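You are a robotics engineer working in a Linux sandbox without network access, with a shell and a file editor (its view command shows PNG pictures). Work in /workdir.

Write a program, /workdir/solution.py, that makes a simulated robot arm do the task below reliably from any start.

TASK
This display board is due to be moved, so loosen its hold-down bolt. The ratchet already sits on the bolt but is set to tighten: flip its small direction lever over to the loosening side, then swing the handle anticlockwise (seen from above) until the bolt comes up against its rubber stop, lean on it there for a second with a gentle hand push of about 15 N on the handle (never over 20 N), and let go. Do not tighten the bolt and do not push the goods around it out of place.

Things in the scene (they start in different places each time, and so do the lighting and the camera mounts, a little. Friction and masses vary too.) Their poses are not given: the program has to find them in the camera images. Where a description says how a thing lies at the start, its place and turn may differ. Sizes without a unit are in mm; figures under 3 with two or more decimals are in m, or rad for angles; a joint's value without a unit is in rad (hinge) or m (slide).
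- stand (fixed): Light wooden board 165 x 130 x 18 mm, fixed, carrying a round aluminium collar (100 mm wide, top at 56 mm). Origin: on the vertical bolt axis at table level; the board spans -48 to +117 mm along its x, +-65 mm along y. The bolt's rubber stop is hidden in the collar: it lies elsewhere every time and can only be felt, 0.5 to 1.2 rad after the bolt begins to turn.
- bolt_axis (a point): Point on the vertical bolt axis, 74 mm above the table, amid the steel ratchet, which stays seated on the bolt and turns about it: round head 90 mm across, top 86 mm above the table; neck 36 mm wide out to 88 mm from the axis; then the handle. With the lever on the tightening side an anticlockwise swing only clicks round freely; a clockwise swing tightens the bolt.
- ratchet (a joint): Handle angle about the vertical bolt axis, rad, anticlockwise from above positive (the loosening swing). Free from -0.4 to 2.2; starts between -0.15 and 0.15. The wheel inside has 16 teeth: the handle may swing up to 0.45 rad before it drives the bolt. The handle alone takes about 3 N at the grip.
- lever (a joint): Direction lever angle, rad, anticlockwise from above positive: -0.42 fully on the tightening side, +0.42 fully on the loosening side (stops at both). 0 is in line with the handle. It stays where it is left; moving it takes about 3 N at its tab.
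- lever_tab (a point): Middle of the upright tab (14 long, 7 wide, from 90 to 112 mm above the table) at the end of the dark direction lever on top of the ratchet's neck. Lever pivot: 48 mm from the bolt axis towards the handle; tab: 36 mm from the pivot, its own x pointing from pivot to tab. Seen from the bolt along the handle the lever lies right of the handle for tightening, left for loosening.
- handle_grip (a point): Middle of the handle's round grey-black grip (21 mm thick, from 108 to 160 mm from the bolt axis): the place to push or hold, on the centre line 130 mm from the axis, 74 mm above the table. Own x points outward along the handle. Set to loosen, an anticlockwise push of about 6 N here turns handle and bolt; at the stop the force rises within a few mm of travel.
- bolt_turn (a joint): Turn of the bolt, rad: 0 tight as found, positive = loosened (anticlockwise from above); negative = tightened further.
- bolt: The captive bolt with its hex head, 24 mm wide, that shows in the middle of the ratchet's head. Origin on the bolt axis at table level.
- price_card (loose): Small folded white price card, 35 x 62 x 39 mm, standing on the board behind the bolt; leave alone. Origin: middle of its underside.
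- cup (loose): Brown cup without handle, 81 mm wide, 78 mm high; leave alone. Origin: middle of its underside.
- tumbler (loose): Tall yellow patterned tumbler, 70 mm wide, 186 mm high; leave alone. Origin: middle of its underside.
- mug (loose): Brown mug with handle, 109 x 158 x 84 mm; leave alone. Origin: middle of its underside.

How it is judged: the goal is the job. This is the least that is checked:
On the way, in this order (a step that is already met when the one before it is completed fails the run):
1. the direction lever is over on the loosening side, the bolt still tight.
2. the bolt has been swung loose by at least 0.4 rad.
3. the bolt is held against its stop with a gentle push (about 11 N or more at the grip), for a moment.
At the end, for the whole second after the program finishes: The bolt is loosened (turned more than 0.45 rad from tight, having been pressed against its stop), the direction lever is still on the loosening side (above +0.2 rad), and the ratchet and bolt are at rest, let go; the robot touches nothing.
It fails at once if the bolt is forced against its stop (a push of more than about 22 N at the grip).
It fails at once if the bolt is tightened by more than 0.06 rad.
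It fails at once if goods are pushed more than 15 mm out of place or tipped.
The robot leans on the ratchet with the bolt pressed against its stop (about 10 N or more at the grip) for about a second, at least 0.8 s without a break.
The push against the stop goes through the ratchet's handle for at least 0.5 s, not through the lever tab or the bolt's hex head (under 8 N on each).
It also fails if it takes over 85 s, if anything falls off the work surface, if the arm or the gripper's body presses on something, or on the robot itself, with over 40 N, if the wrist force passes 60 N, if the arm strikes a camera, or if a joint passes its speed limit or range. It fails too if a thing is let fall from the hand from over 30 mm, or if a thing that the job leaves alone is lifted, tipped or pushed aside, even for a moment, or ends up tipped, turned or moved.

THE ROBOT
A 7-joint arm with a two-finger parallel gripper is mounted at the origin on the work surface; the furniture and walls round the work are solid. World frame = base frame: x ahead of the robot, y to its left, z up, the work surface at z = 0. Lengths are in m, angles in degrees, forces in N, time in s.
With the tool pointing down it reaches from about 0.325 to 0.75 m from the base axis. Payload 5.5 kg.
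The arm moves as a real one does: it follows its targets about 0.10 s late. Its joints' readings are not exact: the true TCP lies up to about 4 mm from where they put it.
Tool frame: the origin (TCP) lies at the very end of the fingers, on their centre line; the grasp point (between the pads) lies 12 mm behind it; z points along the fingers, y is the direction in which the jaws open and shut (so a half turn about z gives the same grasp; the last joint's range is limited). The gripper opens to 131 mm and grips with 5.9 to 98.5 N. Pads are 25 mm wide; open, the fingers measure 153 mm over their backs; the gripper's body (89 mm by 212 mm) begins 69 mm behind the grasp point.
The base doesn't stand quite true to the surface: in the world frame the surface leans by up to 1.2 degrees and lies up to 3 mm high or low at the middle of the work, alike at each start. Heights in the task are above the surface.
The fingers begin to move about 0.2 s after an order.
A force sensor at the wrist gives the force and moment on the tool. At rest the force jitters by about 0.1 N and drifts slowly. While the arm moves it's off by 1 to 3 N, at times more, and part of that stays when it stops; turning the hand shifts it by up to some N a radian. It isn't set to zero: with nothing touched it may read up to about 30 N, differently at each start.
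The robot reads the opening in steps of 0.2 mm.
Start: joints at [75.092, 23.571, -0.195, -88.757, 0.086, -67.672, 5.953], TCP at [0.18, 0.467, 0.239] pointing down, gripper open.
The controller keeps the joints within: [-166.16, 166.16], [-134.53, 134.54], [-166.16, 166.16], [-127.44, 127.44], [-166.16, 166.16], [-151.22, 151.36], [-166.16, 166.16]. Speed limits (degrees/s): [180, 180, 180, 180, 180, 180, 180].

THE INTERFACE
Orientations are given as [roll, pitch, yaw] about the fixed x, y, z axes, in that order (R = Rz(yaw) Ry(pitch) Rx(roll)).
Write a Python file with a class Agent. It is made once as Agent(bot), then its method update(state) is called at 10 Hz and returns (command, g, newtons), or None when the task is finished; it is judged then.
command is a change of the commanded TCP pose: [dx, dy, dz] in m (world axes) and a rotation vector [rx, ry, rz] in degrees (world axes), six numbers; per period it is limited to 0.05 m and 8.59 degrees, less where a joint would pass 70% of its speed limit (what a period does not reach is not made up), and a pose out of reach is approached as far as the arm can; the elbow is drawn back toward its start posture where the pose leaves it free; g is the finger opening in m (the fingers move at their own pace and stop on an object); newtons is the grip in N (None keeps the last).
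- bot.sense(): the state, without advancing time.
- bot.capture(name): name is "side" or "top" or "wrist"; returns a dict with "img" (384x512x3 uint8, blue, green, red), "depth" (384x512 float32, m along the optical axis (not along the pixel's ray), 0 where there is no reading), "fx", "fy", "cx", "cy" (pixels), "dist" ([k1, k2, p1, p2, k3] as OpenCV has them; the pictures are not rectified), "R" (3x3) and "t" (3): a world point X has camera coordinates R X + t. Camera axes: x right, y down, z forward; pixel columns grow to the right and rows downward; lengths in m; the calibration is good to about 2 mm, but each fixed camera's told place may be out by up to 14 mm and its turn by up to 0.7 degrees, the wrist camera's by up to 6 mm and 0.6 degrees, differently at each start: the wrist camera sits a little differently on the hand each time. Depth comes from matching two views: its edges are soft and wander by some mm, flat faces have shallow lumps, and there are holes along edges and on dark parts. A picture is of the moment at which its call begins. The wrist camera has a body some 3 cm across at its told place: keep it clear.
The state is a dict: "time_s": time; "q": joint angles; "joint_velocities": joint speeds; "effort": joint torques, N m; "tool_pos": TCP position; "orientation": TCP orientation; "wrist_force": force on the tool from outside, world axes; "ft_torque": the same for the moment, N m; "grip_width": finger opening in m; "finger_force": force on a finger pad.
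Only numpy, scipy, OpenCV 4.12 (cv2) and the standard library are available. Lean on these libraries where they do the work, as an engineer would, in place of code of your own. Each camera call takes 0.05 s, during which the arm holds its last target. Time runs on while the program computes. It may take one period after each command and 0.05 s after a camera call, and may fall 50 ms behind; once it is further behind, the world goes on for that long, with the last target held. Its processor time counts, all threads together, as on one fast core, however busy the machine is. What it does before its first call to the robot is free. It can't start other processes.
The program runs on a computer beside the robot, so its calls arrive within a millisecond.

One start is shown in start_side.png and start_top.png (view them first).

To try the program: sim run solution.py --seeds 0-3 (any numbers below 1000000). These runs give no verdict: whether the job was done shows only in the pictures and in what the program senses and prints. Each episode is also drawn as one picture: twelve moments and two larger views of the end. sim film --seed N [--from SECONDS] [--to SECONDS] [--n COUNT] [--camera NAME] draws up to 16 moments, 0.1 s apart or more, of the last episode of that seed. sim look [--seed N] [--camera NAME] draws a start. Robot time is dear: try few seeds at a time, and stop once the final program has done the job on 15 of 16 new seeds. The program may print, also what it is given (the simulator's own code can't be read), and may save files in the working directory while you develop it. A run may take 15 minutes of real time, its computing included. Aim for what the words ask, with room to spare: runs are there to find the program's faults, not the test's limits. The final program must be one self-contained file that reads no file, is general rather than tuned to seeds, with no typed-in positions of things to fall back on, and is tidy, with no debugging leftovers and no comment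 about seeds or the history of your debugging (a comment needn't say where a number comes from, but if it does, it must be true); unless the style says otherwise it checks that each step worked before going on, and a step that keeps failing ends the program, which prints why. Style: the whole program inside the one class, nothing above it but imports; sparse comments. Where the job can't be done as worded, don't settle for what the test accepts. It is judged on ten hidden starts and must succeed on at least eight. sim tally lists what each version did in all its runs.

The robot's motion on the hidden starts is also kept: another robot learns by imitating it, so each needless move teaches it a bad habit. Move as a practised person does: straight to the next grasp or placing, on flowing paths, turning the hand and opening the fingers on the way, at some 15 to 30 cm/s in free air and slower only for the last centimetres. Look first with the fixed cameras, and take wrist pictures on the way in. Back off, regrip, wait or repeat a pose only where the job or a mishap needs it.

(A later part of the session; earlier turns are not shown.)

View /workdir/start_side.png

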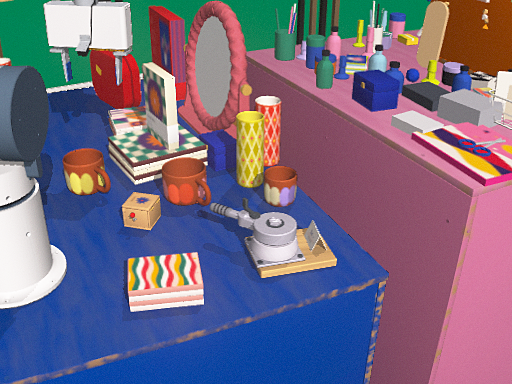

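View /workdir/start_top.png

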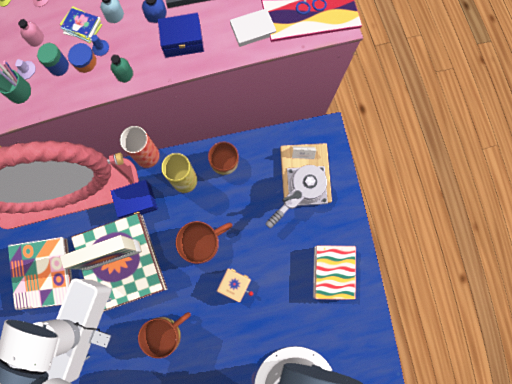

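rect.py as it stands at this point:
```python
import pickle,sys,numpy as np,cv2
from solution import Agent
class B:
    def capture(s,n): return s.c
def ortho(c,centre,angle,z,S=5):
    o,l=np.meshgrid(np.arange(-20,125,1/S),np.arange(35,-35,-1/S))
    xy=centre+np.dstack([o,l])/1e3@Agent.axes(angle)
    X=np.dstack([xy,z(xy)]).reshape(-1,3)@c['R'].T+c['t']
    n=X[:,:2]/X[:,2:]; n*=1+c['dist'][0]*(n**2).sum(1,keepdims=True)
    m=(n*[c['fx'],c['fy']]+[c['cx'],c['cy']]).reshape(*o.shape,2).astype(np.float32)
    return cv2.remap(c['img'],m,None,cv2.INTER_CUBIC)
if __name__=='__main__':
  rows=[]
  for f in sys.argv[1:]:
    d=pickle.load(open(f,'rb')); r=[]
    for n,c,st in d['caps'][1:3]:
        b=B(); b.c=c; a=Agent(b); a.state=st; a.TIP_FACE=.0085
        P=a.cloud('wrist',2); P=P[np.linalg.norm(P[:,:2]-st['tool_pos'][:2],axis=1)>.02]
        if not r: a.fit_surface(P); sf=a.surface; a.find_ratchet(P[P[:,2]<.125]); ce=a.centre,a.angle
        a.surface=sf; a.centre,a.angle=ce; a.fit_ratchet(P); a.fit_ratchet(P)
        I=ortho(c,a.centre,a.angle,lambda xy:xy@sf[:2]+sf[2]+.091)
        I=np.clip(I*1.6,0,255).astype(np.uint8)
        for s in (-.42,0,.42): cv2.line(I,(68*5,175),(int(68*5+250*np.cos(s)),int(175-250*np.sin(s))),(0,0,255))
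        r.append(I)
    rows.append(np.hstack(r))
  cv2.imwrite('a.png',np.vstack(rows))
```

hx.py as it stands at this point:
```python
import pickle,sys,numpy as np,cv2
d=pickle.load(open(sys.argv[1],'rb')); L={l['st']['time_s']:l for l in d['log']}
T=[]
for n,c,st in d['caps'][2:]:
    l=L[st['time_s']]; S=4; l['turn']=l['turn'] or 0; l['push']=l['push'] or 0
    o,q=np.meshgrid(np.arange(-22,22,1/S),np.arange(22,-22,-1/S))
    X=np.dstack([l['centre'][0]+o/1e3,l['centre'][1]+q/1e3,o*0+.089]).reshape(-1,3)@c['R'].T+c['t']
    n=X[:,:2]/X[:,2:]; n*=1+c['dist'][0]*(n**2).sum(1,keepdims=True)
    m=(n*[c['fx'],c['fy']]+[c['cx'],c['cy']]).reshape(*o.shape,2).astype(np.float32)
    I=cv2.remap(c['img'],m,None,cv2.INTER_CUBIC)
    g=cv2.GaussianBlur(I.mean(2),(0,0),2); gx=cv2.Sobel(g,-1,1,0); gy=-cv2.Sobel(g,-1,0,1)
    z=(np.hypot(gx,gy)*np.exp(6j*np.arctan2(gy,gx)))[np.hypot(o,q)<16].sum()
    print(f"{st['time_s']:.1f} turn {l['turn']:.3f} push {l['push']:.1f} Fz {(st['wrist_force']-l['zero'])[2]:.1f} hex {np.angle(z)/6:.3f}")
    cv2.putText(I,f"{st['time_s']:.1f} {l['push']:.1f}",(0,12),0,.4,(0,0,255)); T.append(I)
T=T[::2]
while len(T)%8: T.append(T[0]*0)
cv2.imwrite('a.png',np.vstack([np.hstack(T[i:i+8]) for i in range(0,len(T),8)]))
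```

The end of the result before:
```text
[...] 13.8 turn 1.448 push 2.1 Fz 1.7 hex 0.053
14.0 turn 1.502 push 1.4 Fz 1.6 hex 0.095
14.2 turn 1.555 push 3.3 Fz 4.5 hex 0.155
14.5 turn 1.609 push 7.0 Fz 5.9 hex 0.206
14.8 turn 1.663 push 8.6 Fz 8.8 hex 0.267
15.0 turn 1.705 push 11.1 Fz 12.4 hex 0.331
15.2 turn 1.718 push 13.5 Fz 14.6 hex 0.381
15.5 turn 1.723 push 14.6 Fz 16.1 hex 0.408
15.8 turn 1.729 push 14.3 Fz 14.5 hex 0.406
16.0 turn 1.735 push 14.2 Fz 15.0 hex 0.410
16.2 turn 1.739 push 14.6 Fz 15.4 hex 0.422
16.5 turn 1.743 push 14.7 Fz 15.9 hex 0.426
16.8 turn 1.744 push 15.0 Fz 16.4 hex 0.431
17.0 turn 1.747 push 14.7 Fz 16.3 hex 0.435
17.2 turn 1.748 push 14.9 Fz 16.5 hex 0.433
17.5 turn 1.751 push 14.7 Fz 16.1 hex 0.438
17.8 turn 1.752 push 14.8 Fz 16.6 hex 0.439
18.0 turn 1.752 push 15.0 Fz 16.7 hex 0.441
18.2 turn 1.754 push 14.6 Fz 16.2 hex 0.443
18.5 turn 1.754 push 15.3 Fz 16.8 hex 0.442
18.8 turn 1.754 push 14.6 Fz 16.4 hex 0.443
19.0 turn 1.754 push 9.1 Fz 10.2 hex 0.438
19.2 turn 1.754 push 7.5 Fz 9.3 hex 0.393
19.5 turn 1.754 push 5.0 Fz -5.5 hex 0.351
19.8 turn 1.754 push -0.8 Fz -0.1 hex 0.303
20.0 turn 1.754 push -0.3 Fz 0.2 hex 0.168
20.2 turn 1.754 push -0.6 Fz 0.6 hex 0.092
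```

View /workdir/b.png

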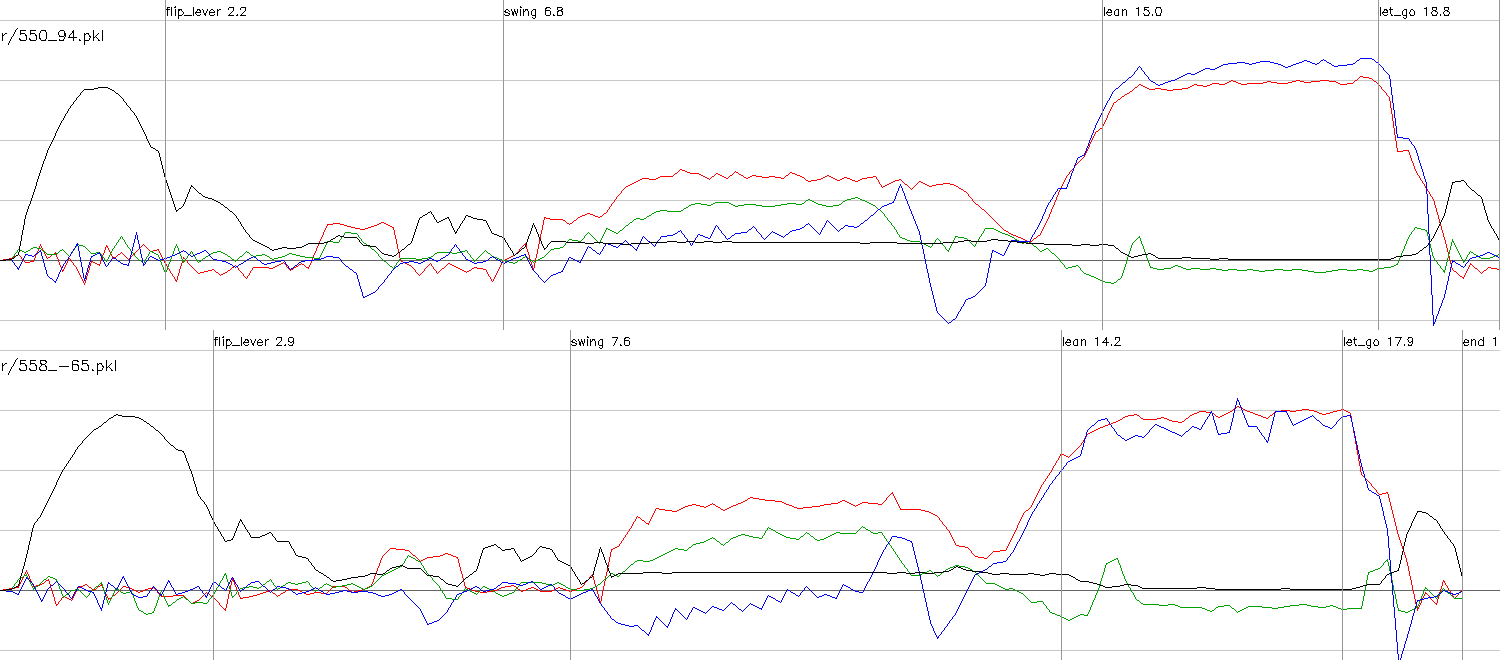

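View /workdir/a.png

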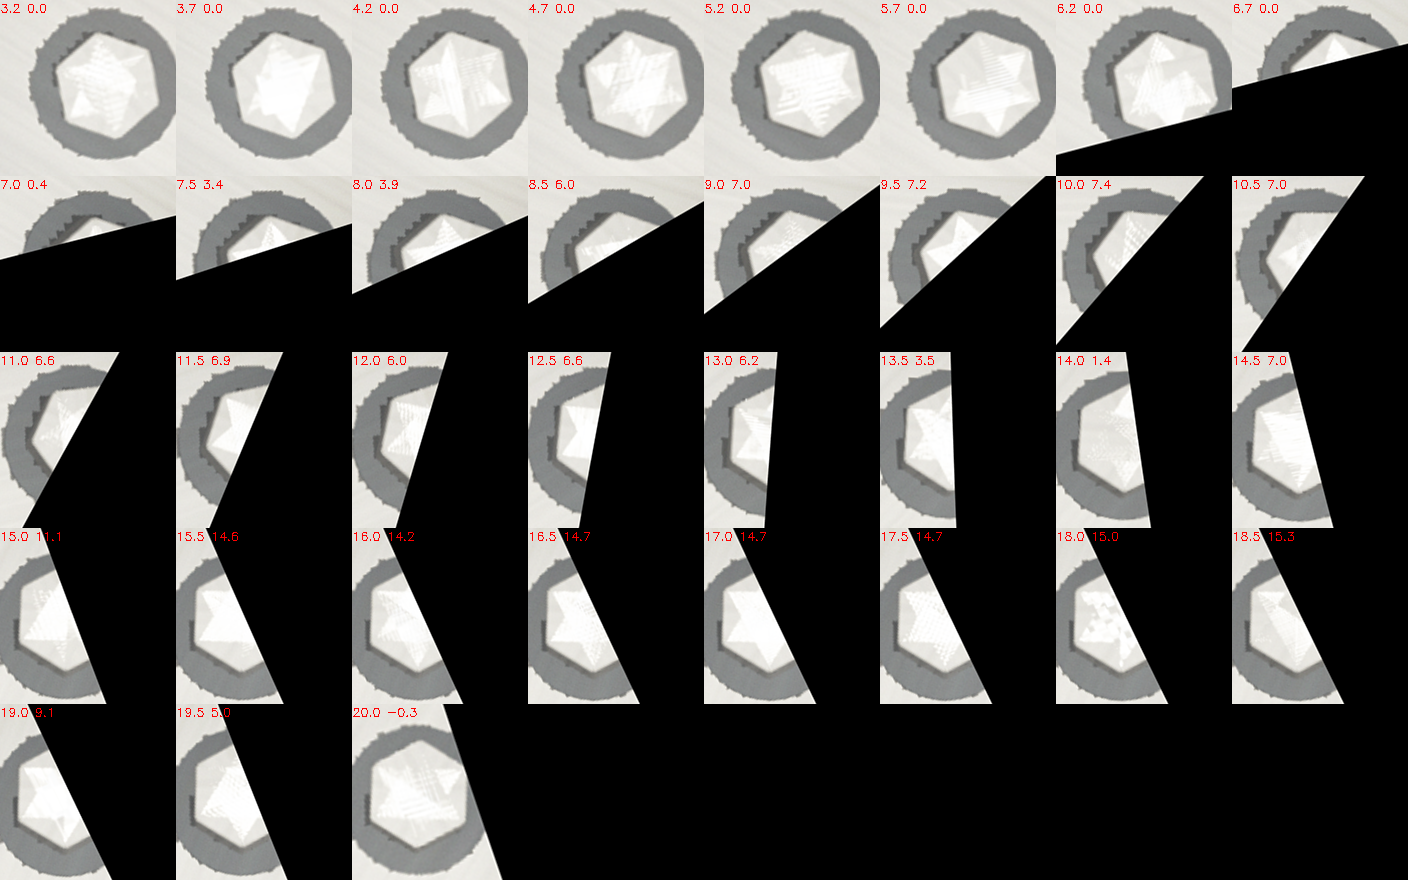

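```bash
cd /workdir; cat > pe.py <<'E'
import pickle,sys,numpy as np,cv2
out=[]
for f in sys.argv[1:]:
  L=pickle.load(open(f,'rb'))['log']
  I=np.full((250,1500,3),255,np.uint8)
  for g in range(-10,16,5): I[150-9*g]=200 if g else 100
  for g in range(0,20): I[:,int(g*.1*750)]=230; cv2.putText(I,'%.1f'%(g/10),(g*75,245),0,.35,0)
  R=[]
  for i,l in enumerate(L):
    if l['ph'] not in('swing','lean'): continue
    a=l['angle']+l['turn']; A=np.array([[np.cos(a),np.sin(a),0],[-np.sin(a),np.cos(a),0],[0,0,1]]); s=l['st']
    R.append([l['turn'],l['push'],*(A@(s['tool_pos']-L[i-1]['pose'][:3])*1e3),(s['wrist_force']-l['zero'])[2],(s['ft_torque']-L[0]['st']['ft_torque'])[2]*20])
  R=np.array(R)
  for k,c in ((1,(0,0,255)),(2,(0,200,0)),(3,(0,0,0)),(4,(255,0,0)),(5,(255,200,200)),(6,(200,0,200))):
    cv2.polylines(I,[np.c_[R[:,0]*750,150-9*R[:,k]].astype(np.int32)],0,c)
  cv2.putText(I,f+' red push, black err left, green err out, blue err z, pale Fz, magenta Mz*20',(0,15),0,.5,0); out.append(I)
cv2.imwrite('b.png',np.vstack(out))
E
python3 pe.py old/558* old/diag558* r/558* old/550* old/diag550* r/550*
```

View /workdir/b.png

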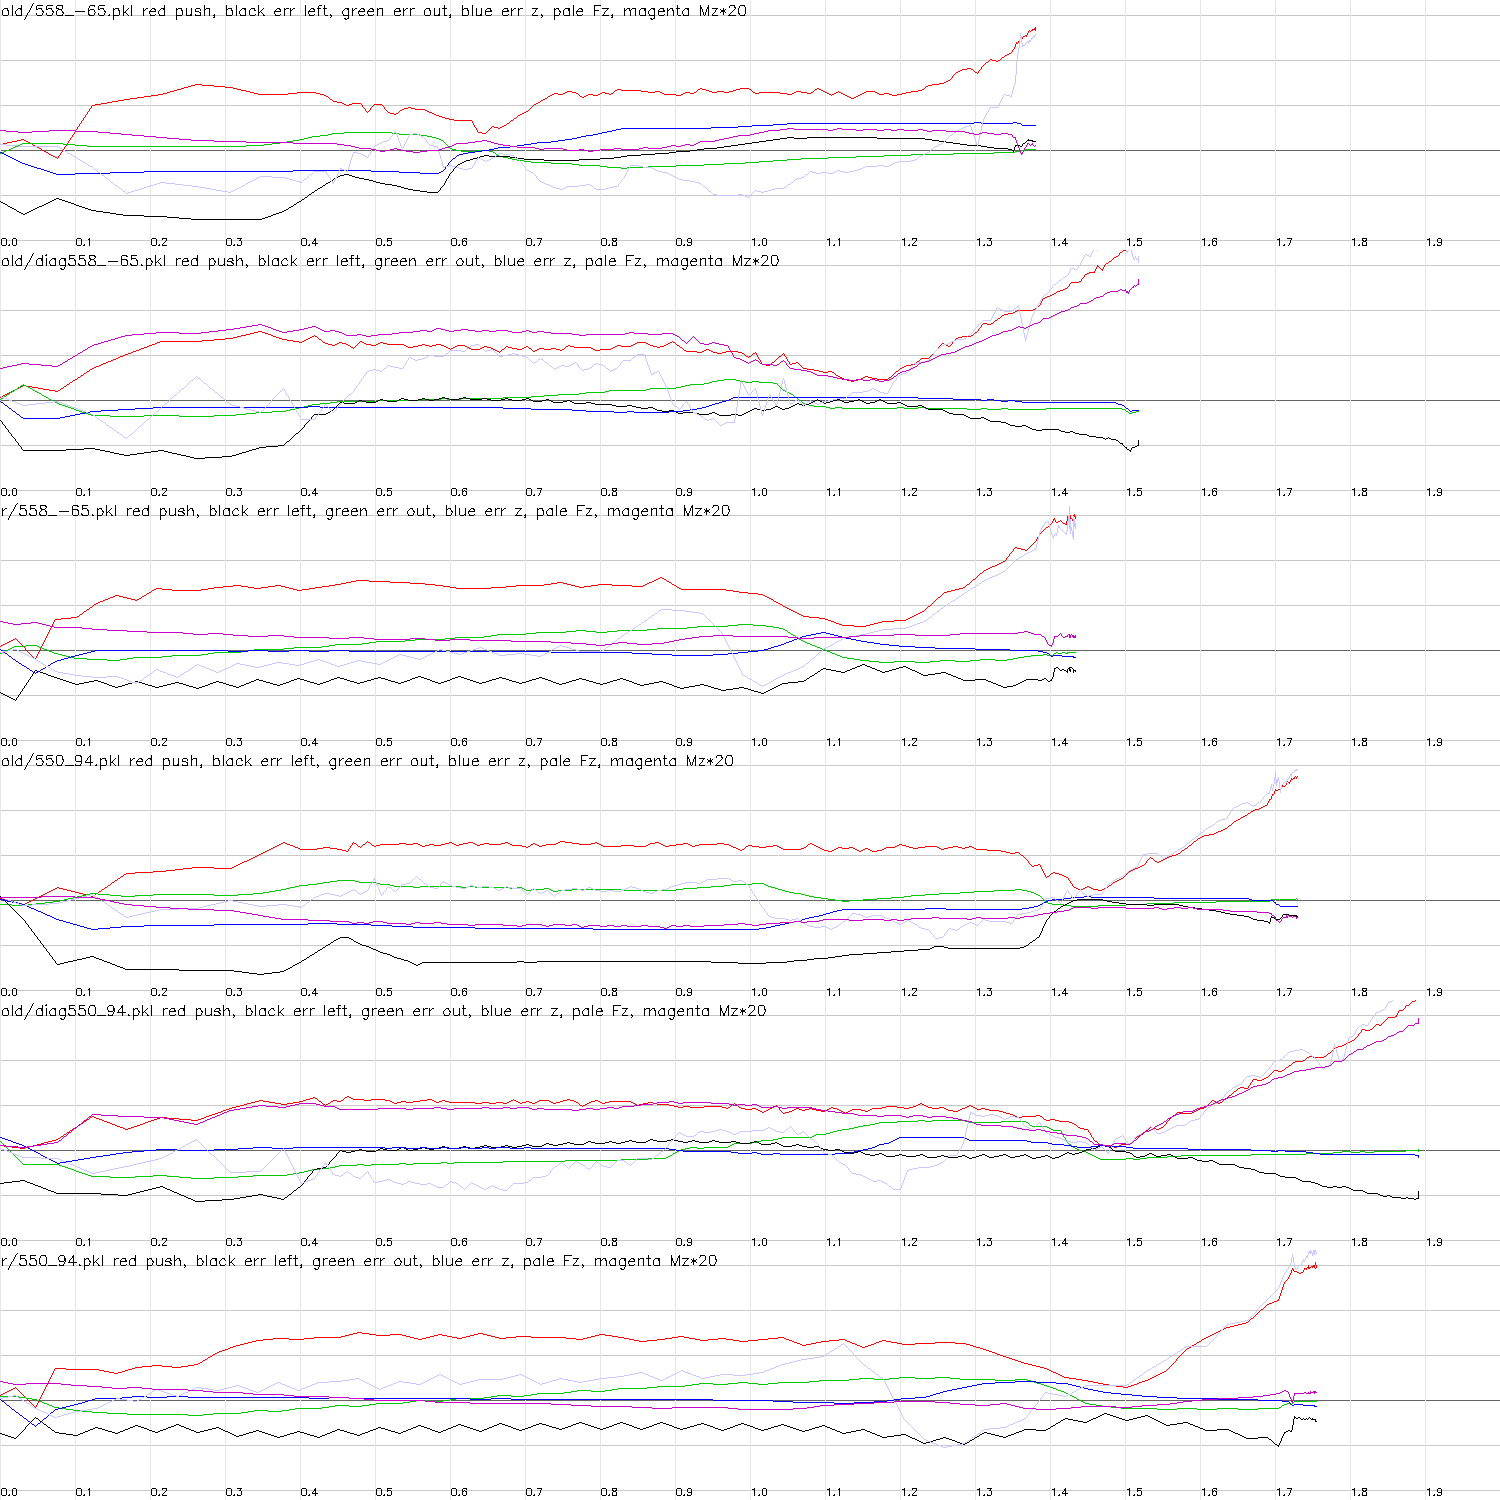

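```bash
cd /workdir; cat > hz.py <<'E'
import pickle,sys,numpy as np,cv2
from rect import *
d=pickle.load(open(sys.argv[1],'rb')); L={l['st']['time_s']:l for l in d['log']}
T=[]
for n,c,st in d['caps'][2::3]:
    l=L[st['time_s']]
    b=B(); b.c=c; a=Agent(b); a.state=st; P=a.cloud('wrist',1); a.fit_surface(P); sf=a.surface
    an=l['angle']+l['turn']
    I=ortho(c,l['centre'],an,lambda xy:xy@sf[:2]+sf[2]+.091,4)[:,200:]
    for s in (0,.42): cv2.line(I,(72,145),(int(72+250*np.cos(s)),int(145-250*np.sin(s))),(0,0,255))
    cv2.putText(I,f"{l['turn']:.2f} {l['push']:.1f}",(0,270),0,.6,(0,0,255)); T.append(I)
cv2.imwrite('a.png',np.vstack([np.hstack(T[i:i+4]) for i in range(0,16,4)]))
E
python3 hz.py old/diag558*
```

View /workdir/a.png

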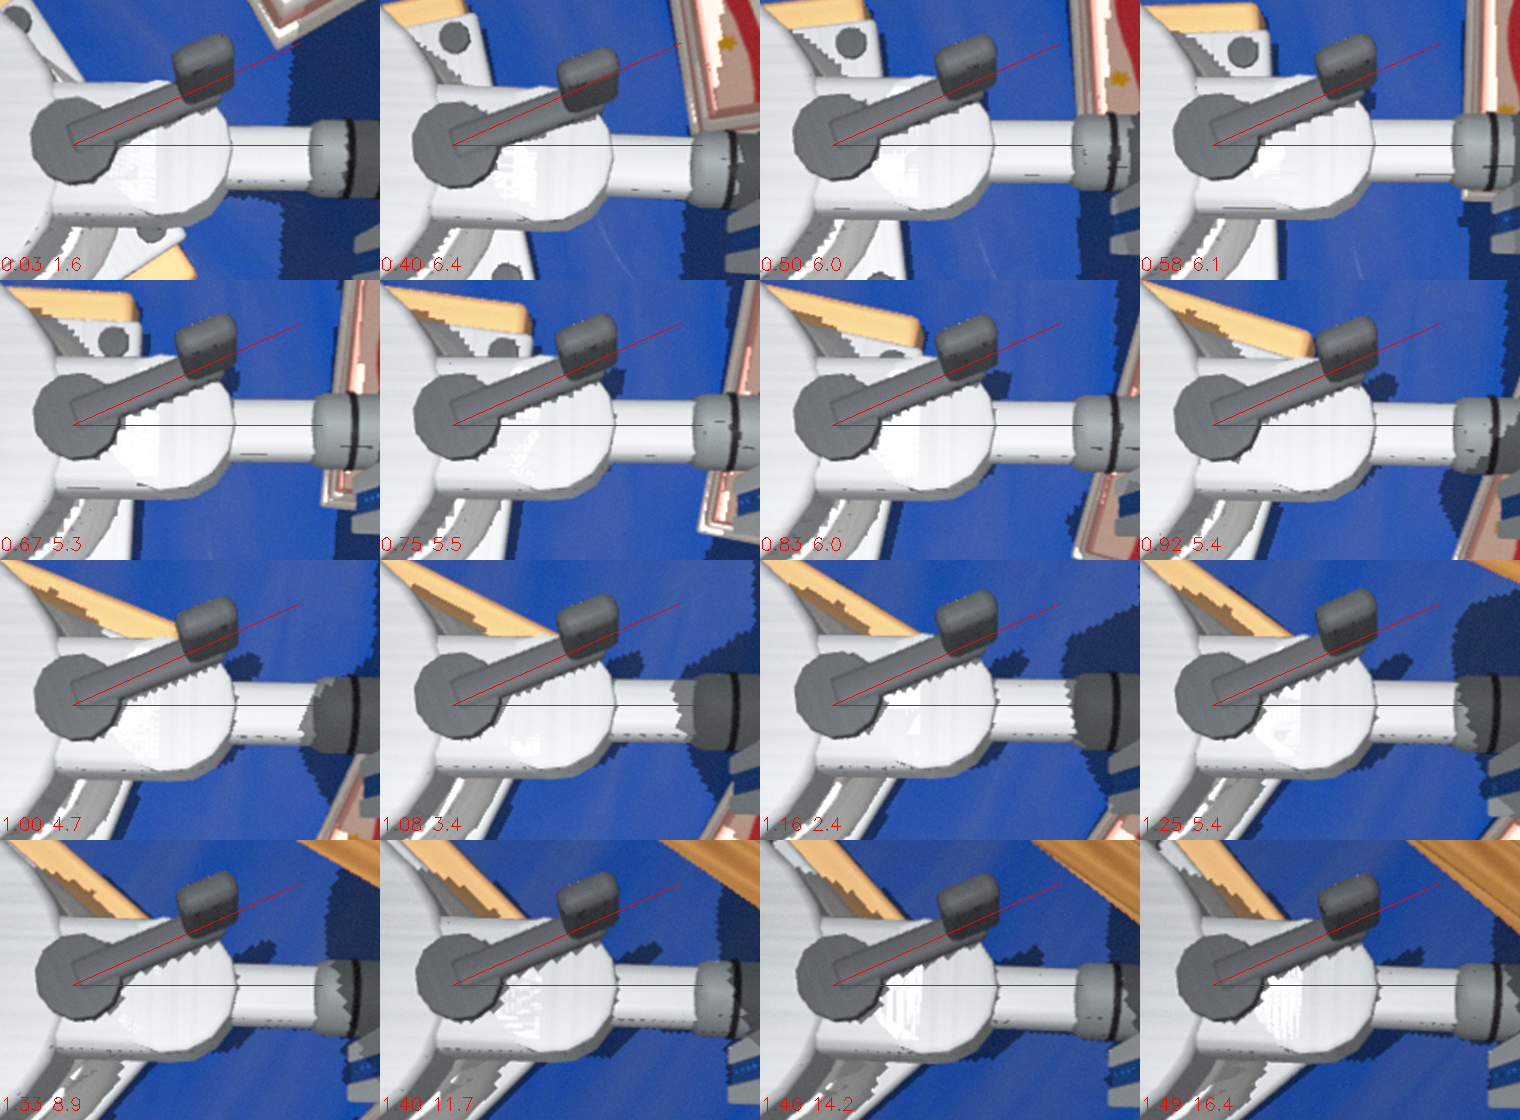

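```bash
cd /workdir; cat > hx2.py <<'E'
import pickle,sys,numpy as np,cv2
from scipy import ndimage,optimize
d=pickle.load(open(sys.argv[1],'rb')); L={l['st']['time_s']:l for l in d['log']}
T=[];g0=None
for n,c,st in d['caps'][2:]:
    l=L[st['time_s']]; S=6
    if l['turn'] is None or l['turn']<float(sys.argv[2]): continue
    o,q=np.meshgrid(np.arange(-22,22,1/S),np.arange(22,-22,-1/S))
    X=np.dstack([l['centre'][0]+o/1e3,l['centre'][1]+q/1e3,o*0+.089]).reshape(-1,3)@c['R'].T+c['t']
    n=X[:,:2]/X[:,2:]; n*=1+c['dist'][0]*(n**2).sum(1,keepdims=True)
    m=(n*[c['fx'],c['fy']]+[c['cx'],c['cy']]).reshape(*o.shape,2).astype(np.float32)
    I=cv2.remap(c['img'],m,None,cv2.INTER_CUBIC)
    ok=cv2.erode((I.sum(2)>0).astype(np.uint8),np.ones((21,21)))
    g=cv2.GaussianBlur(np.log(I.mean(2)+10),(0,0),2.5); gx=cv2.Sobel(g,-1,1,0)*ok; gy=-cv2.Sobel(g,-1,0,1)*ok
    def pts(p):
        a=p[2]+np.arange(6)*np.pi/3; nn=np.exp(1j*a)[:,None]
        return p[0]+1j*p[1]+nn*(p[3]+1j*np.linspace(-5,5,15)),nn
    def cost(p):
        z,nn=pts(p); ij=[(22-z.imag)*S,(z.real+22)*S]
        return (ndimage.map_coordinates(gx,ij,order=1)*nn.real+ndimage.map_coordinates(gy,ij,order=1)*nn.imag).clip(-.25,.25).sum()
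    st0=[[x,y,a,11.5] for x in range(-5,6,2) for y in range(-5,6,2) for a in np.arange(0,1.04,.13)]
    p=min(st0,key=cost); p=optimize.minimize(cost,p,method='Nelder-Mead',options=dict(initial_simplex=np.vstack([p,p+np.diag([.7,.7,.05,.5])]))).x
    print(f"{st['time_s']:.2f} turn {l['turn']:.3f} push {l['push']:.1f} hex {p[2]%(np.pi/3):.3f} {p[3]:.1f}")
    for z in pts(p)[0][:,::7].ravel(): cv2.circle(I,(int((z.real+22)*S),int((22-z.imag)*S)),1,(0,0,255))
    cv2.putText(I,f"{st['time_s']:.1f} {l['push']:.1f}",(0,12),0,.4,(0,0,255)); T.append(I)
T=T[:24]
while len(T)%6: T.append(T[0]*0)
cv2.imwrite('a.png',np.vstack([np.hstack(T[i:i+6]) for i in range(0,len(T),6)]))
E
python3 hx2.py r/550* 1.0; echo; python3 hx2.py r/558* 0.7
```

View /workdir/a.png

```text
11.75 turn 1.017 push 6.8 hex 0.785 10.9
12.00 turn 1.071 push 6.0 hex 0.897 11.4
12.25 turn 1.125 push 6.7 hex 0.970 11.4
12.50 turn 1.178 push 6.6 hex 0.950 11.8
12.75 turn 1.232 push 6.3 hex 0.942 11.8
13.00 turn 1.286 push 6.2 hex 1.036 11.8
13.25 turn 1.340 push 4.8 hex 0.022 11.0
13.50 turn 1.394 push 3.5 hex 0.916 11.4
13.75 turn 1.448 push 2.1 hex 0.940 11.7
14.00 turn 1.502 push 1.4 hex 1.024 11.5
14.25 turn 1.555 push 3.3 hex 1.038 11.8
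14.50 turn 1.609 push 7.0 hex 0.050 11.8
14.75 turn 1.663 push 8.6 hex 0.949 11.6
15.00 turn 1.705 push 11.1 hex 1.000 11.9
15.25 turn 1.718 push 13.5 hex 0.984 11.6
15.50 turn 1.723 push 14.6 hex 0.006 11.4
15.75 turn 1.729 push 14.3 hex 1.008 11.6
16.00 turn 1.735 push 14.2 hex 1.012 11.6
16.25 turn 1.739 push 14.6 hex 0.939 11.4
16.50 turn 1.743 push 14.7 hex 0.939 11.5
16.75 turn 1.744 push 15.0 hex 0.993 11.5
17.00 turn 1.747 push 14.7 hex 0.960 11.7
17.25 turn 1.748 push 14.9 hex 0.935 11.8
17.50 turn 1.751 push 14.7 hex 0.935 11.8
17.75 turn 1.752 push 14.8 hex 1.002 11.5
18.00 turn 1.752 push 15.0 hex 1.019 11.4
18.25 turn 1.754 push 14.6 hex 1.031 11.4
18.50 turn 1.754 push 15.3 hex 1.035 11.4
18.75 turn 1.754 push 14.6 hex 1.013 11.7
19.00 turn 1.754 push 9.1 hex 0.978 11.4
19.25 turn 1.754 push 7.5 hex 1.026 11.5
19.50 turn 1.754 push 5.0 hex 0.025 11.8
19.75 turn 1.754 push -0.8 hex 0.025 11.8
20.00 turn 1.754 push -0.3 hex 1.020 11.8
20.25 turn 1.754 push -0.6 hex 1.010 11.9

11.25 turn 0.748 push 7.5 hex 0.520 12.0
11.50 turn 0.802 push 7.3 hex 0.650 12.0
11.75 turn 0.855 push 7.1 hex 0.650 12.0
12.00 turn 0.909 push 6.7 hex 0.650 12.0
12.25 turn 0.963 push 6.7 hex 0.650 12.0
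12.50 turn 1.017 push 6.1 hex 0.554 12.3
12.75 turn 1.071 push 3.7 hex 0.783 12.1
13.00 turn 1.125 push 2.8 hex 0.639 12.1
13.25 turn 1.178 push 3.2 hex 0.682 11.9
13.50 turn 1.232 push 4.4 hex 0.623 11.8
13.75 turn 1.286 push 6.9 hex 0.628 11.9
14.00 turn 1.340 push 9.8 hex 0.687 11.9
14.25 turn 1.369 push 11.1 hex 0.680 11.9
14.50 turn 1.388 push 13.0 hex 0.578 12.3
14.75 turn 1.399 push 13.7 hex 0.680 11.9
15.00 turn 1.405 push 14.4 hex 0.680 11.9
15.25 turn 1.409 push 14.2 hex 0.680 11.9
15.50 turn 1.414 push 14.4 hex 0.680 11.9
15.75 turn 1.422 push 14.0 hex 0.680 11.9
16.00 turn 1.424 push 14.9 hex 0.680 11.9
16.25 turn 1.427 push 14.4 hex 0.680 11.9
16.50 turn 1.426 push 15.3 hex 0.749 11.9
16.75 turn 1.428 push 14.6 hex 0.680 11.9
17.00 turn 1.432 push 14.9 hex 0.680 11.9
17.25 turn 1.432 push 14.9 hex 0.680 11.9
17.50 turn 1.432 push 14.9 hex 0.685 11.9
17.75 turn 1.435 push 14.8 hex 0.680 11.9
18.00 turn 1.435 push 14.7 hex 0.680 11.9
18.25 turn 1.435 push 9.0 hex 0.680 11.9
18.50 turn 1.435 push 8.1 hex 0.749 11.9
18.75 turn 1.435 push 2.5 hex 0.749 11.9
19.00 turn 1.435 push -0.2 hex 0.623 11.9
19.25 turn 1.435 push 0.8 hex 0.650 12.0
```

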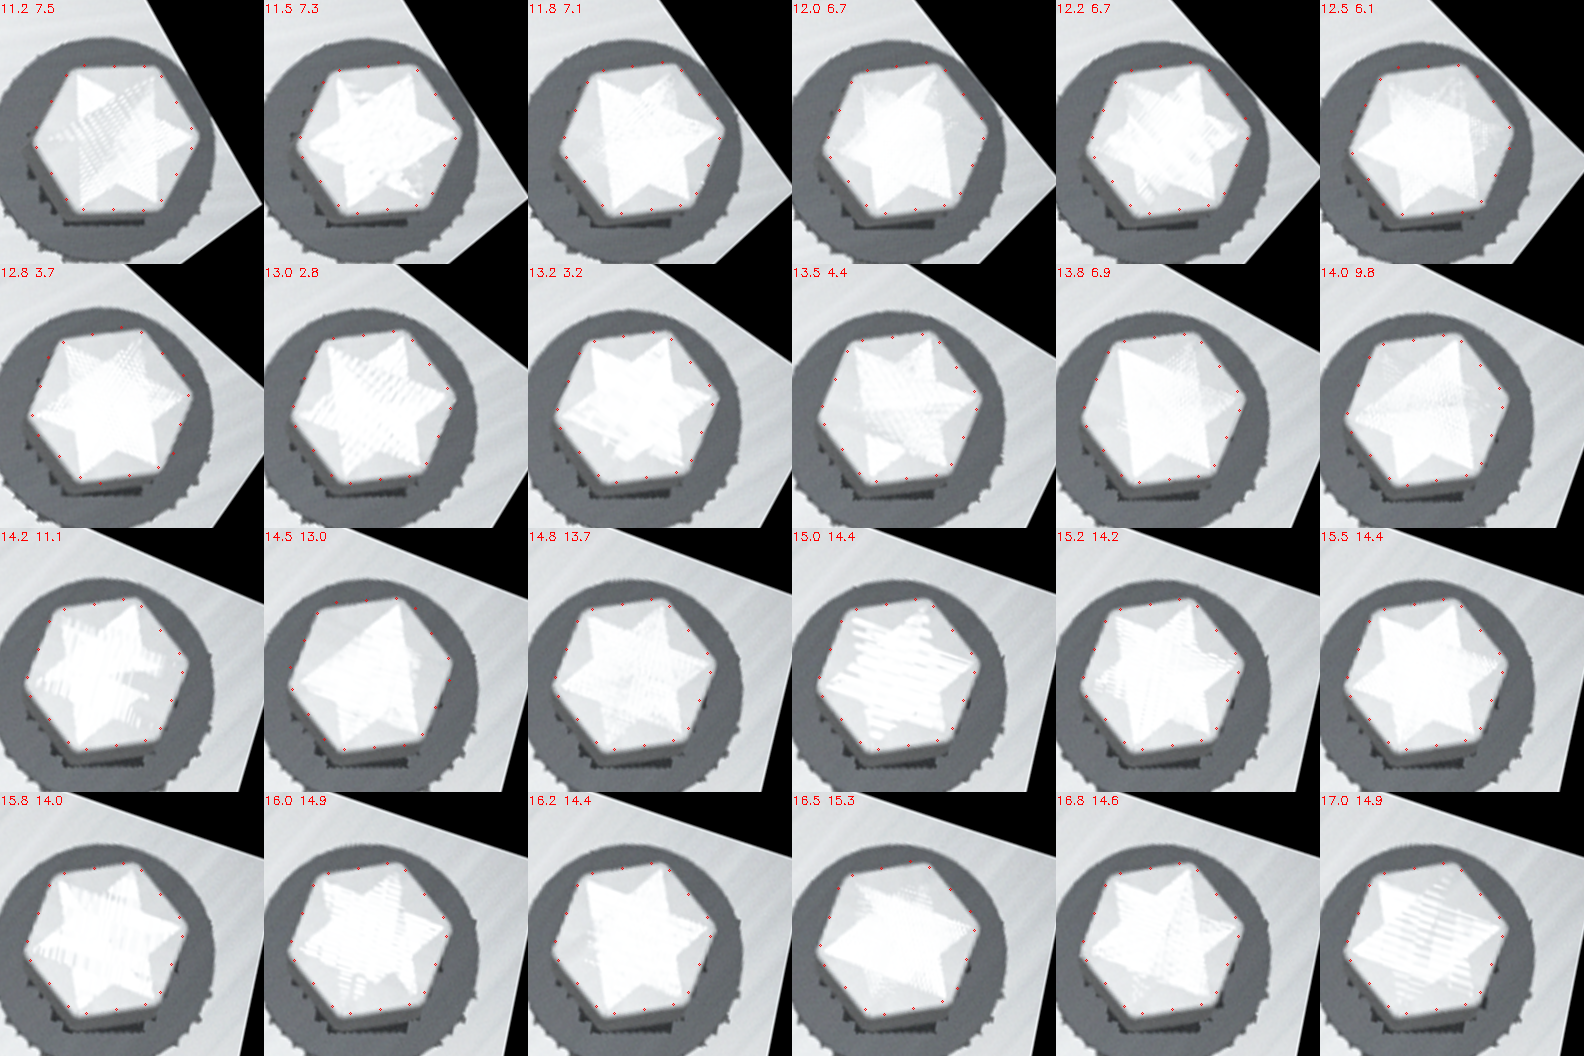

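```bash
cd /workdir; cat > hx3.py <<'E'
import pickle,sys,numpy as np,cv2
from scipy import ndimage
d=pickle.load(open(sys.argv[1],'rb')); L={l['st']['time_s']:l for l in d['log']}
for n,c,st in d['caps'][2:]:
    l=L[st['time_s']]; S=10
    if l['turn'] is None or l['turn']<float(sys.argv[2]): continue
    o,q=np.meshgrid(np.arange(-24,24,1/S),np.arange(24,-24,-1/S))
    X=np.dstack([l['centre'][0]+o/1e3,l['centre'][1]+q/1e3,o*0+.089]).reshape(-1,3)@c['R'].T+c['t']
    n=X[:,:2]/X[:,2:]; n*=1+c['dist'][0]*(n**2).sum(1,keepdims=True)
    m=(n*[c['fx'],c['fy']]+[c['cx'],c['cy']]).reshape(*o.shape,2).astype(np.float32)
    I=cv2.remap(c['img'].mean(2).astype(np.float32),m,None,cv2.INTER_CUBIC)
    lab,_=ndimage.label(I>170); k=lab==lab[240,240]; z=o[k]+1j*q[k]; z-=z.mean()
    print(f"{st['time_s']:.2f} turn {l['turn']:.3f} push {l['push']:.1f} hex {np.angle((z**6).sum())/6:.4f} area {k.sum()/100:.0f}")
E
python3 hx3.py r/558* -1
```

```text
7.60 turn -0.033 push -0.2 hex -0.4952 area 512
7.75 turn -0.006 push 0.2 hex -0.4970 area 513
8.00 turn 0.048 push -1.1 hex -0.5176 area 504
8.25 turn 0.102 push 3.6 hex -0.4958 area 512
8.50 turn 0.155 push 6.1 hex -0.4947 area 511
8.75 turn 0.209 push 6.8 hex -0.4931 area 510
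9.00 turn 0.263 push 6.6 hex -0.4616 area 510
9.25 turn 0.317 push 7.1 hex -0.4078 area 509
9.50 turn 0.371 push 7.2 hex -0.3534 area 508
9.75 turn 0.425 push 6.9 hex -0.3006 area 508
10.00 turn 0.478 push 7.7 hex -0.2443 area 507
10.25 turn 0.532 push 7.5 hex -0.1893 area 507
10.50 turn 0.586 push 7.2 hex -0.1379 area 507
10.75 turn 0.640 push 6.9 hex -0.0806 area 507
11.00 turn 0.694 push 7.1 hex -0.0284 area 507
11.25 turn 0.748 push 7.5 hex 0.0295 area 506
11.50 turn 0.802 push 7.3 hex 0.0845 area 505
11.75 turn 0.855 push 7.1 hex 0.1249 area 505
12.00 turn 0.909 push 6.7 hex 0.1261 area 504
12.25 turn 0.963 push 6.7 hex 0.1269 area 504
12.50 turn 1.017 push 6.1 hex 0.1269 area 504
12.75 turn 1.071 push 3.7 hex 0.1252 area 503
13.00 turn 1.125 push 2.8 hex 0.1255 area 503
13.25 turn 1.178 push 3.2 hex 0.1248 area 503
13.50 turn 1.232 push 4.4 hex 0.1309 area 503
13.75 turn 1.286 push 6.9 hex 0.1233 area 503
14.00 turn 1.340 push 9.8 hex 0.1317 area 502
14.25 turn 1.369 push 11.1 hex 0.1387 area 502
14.50 turn 1.388 push 13.0 hex 0.1443 area 502
14.75 turn 1.399 push 13.7 hex 0.1453 area 502
15.00 turn 1.405 push 14.4 hex 0.1486 area 503
15.25 turn 1.409 push 14.2 hex 0.1507 area 502
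15.50 turn 1.414 push 14.4 hex 0.1513 area 502
15.75 turn 1.422 push 14.0 hex 0.1547 area 502
16.00 turn 1.424 push 14.9 hex 0.1563 area 502
16.25 turn 1.427 push 14.4 hex 0.1555 area 502
16.50 turn 1.426 push 15.3 hex 0.1578 area 502
16.75 turn 1.428 push 14.6 hex 0.1585 area 502
17.00 turn 1.432 push 14.9 hex 0.1594 area 502
17.25 turn 1.432 push 14.9 hex 0.1592 area 502
17.50 turn 1.432 push 14.9 hex 0.1602 area 502
17.75 turn 1.435 push 14.8 hex 0.1608 area 502
18.00 turn 1.435 push 14.7 hex 0.1595 area 502
18.25 turn 1.435 push 9.0 hex 0.1600 area 502
18.50 turn 1.435 push 8.1 hex 0.1601 area 503
18.75 turn 1.435 push 2.5 hex 0.1573 area 501
19.00 turn 1.435 push -0.2 hex 0.1445 area 500
19.25 turn 1.435 push 0.8 hex 0.1449 area 499
```

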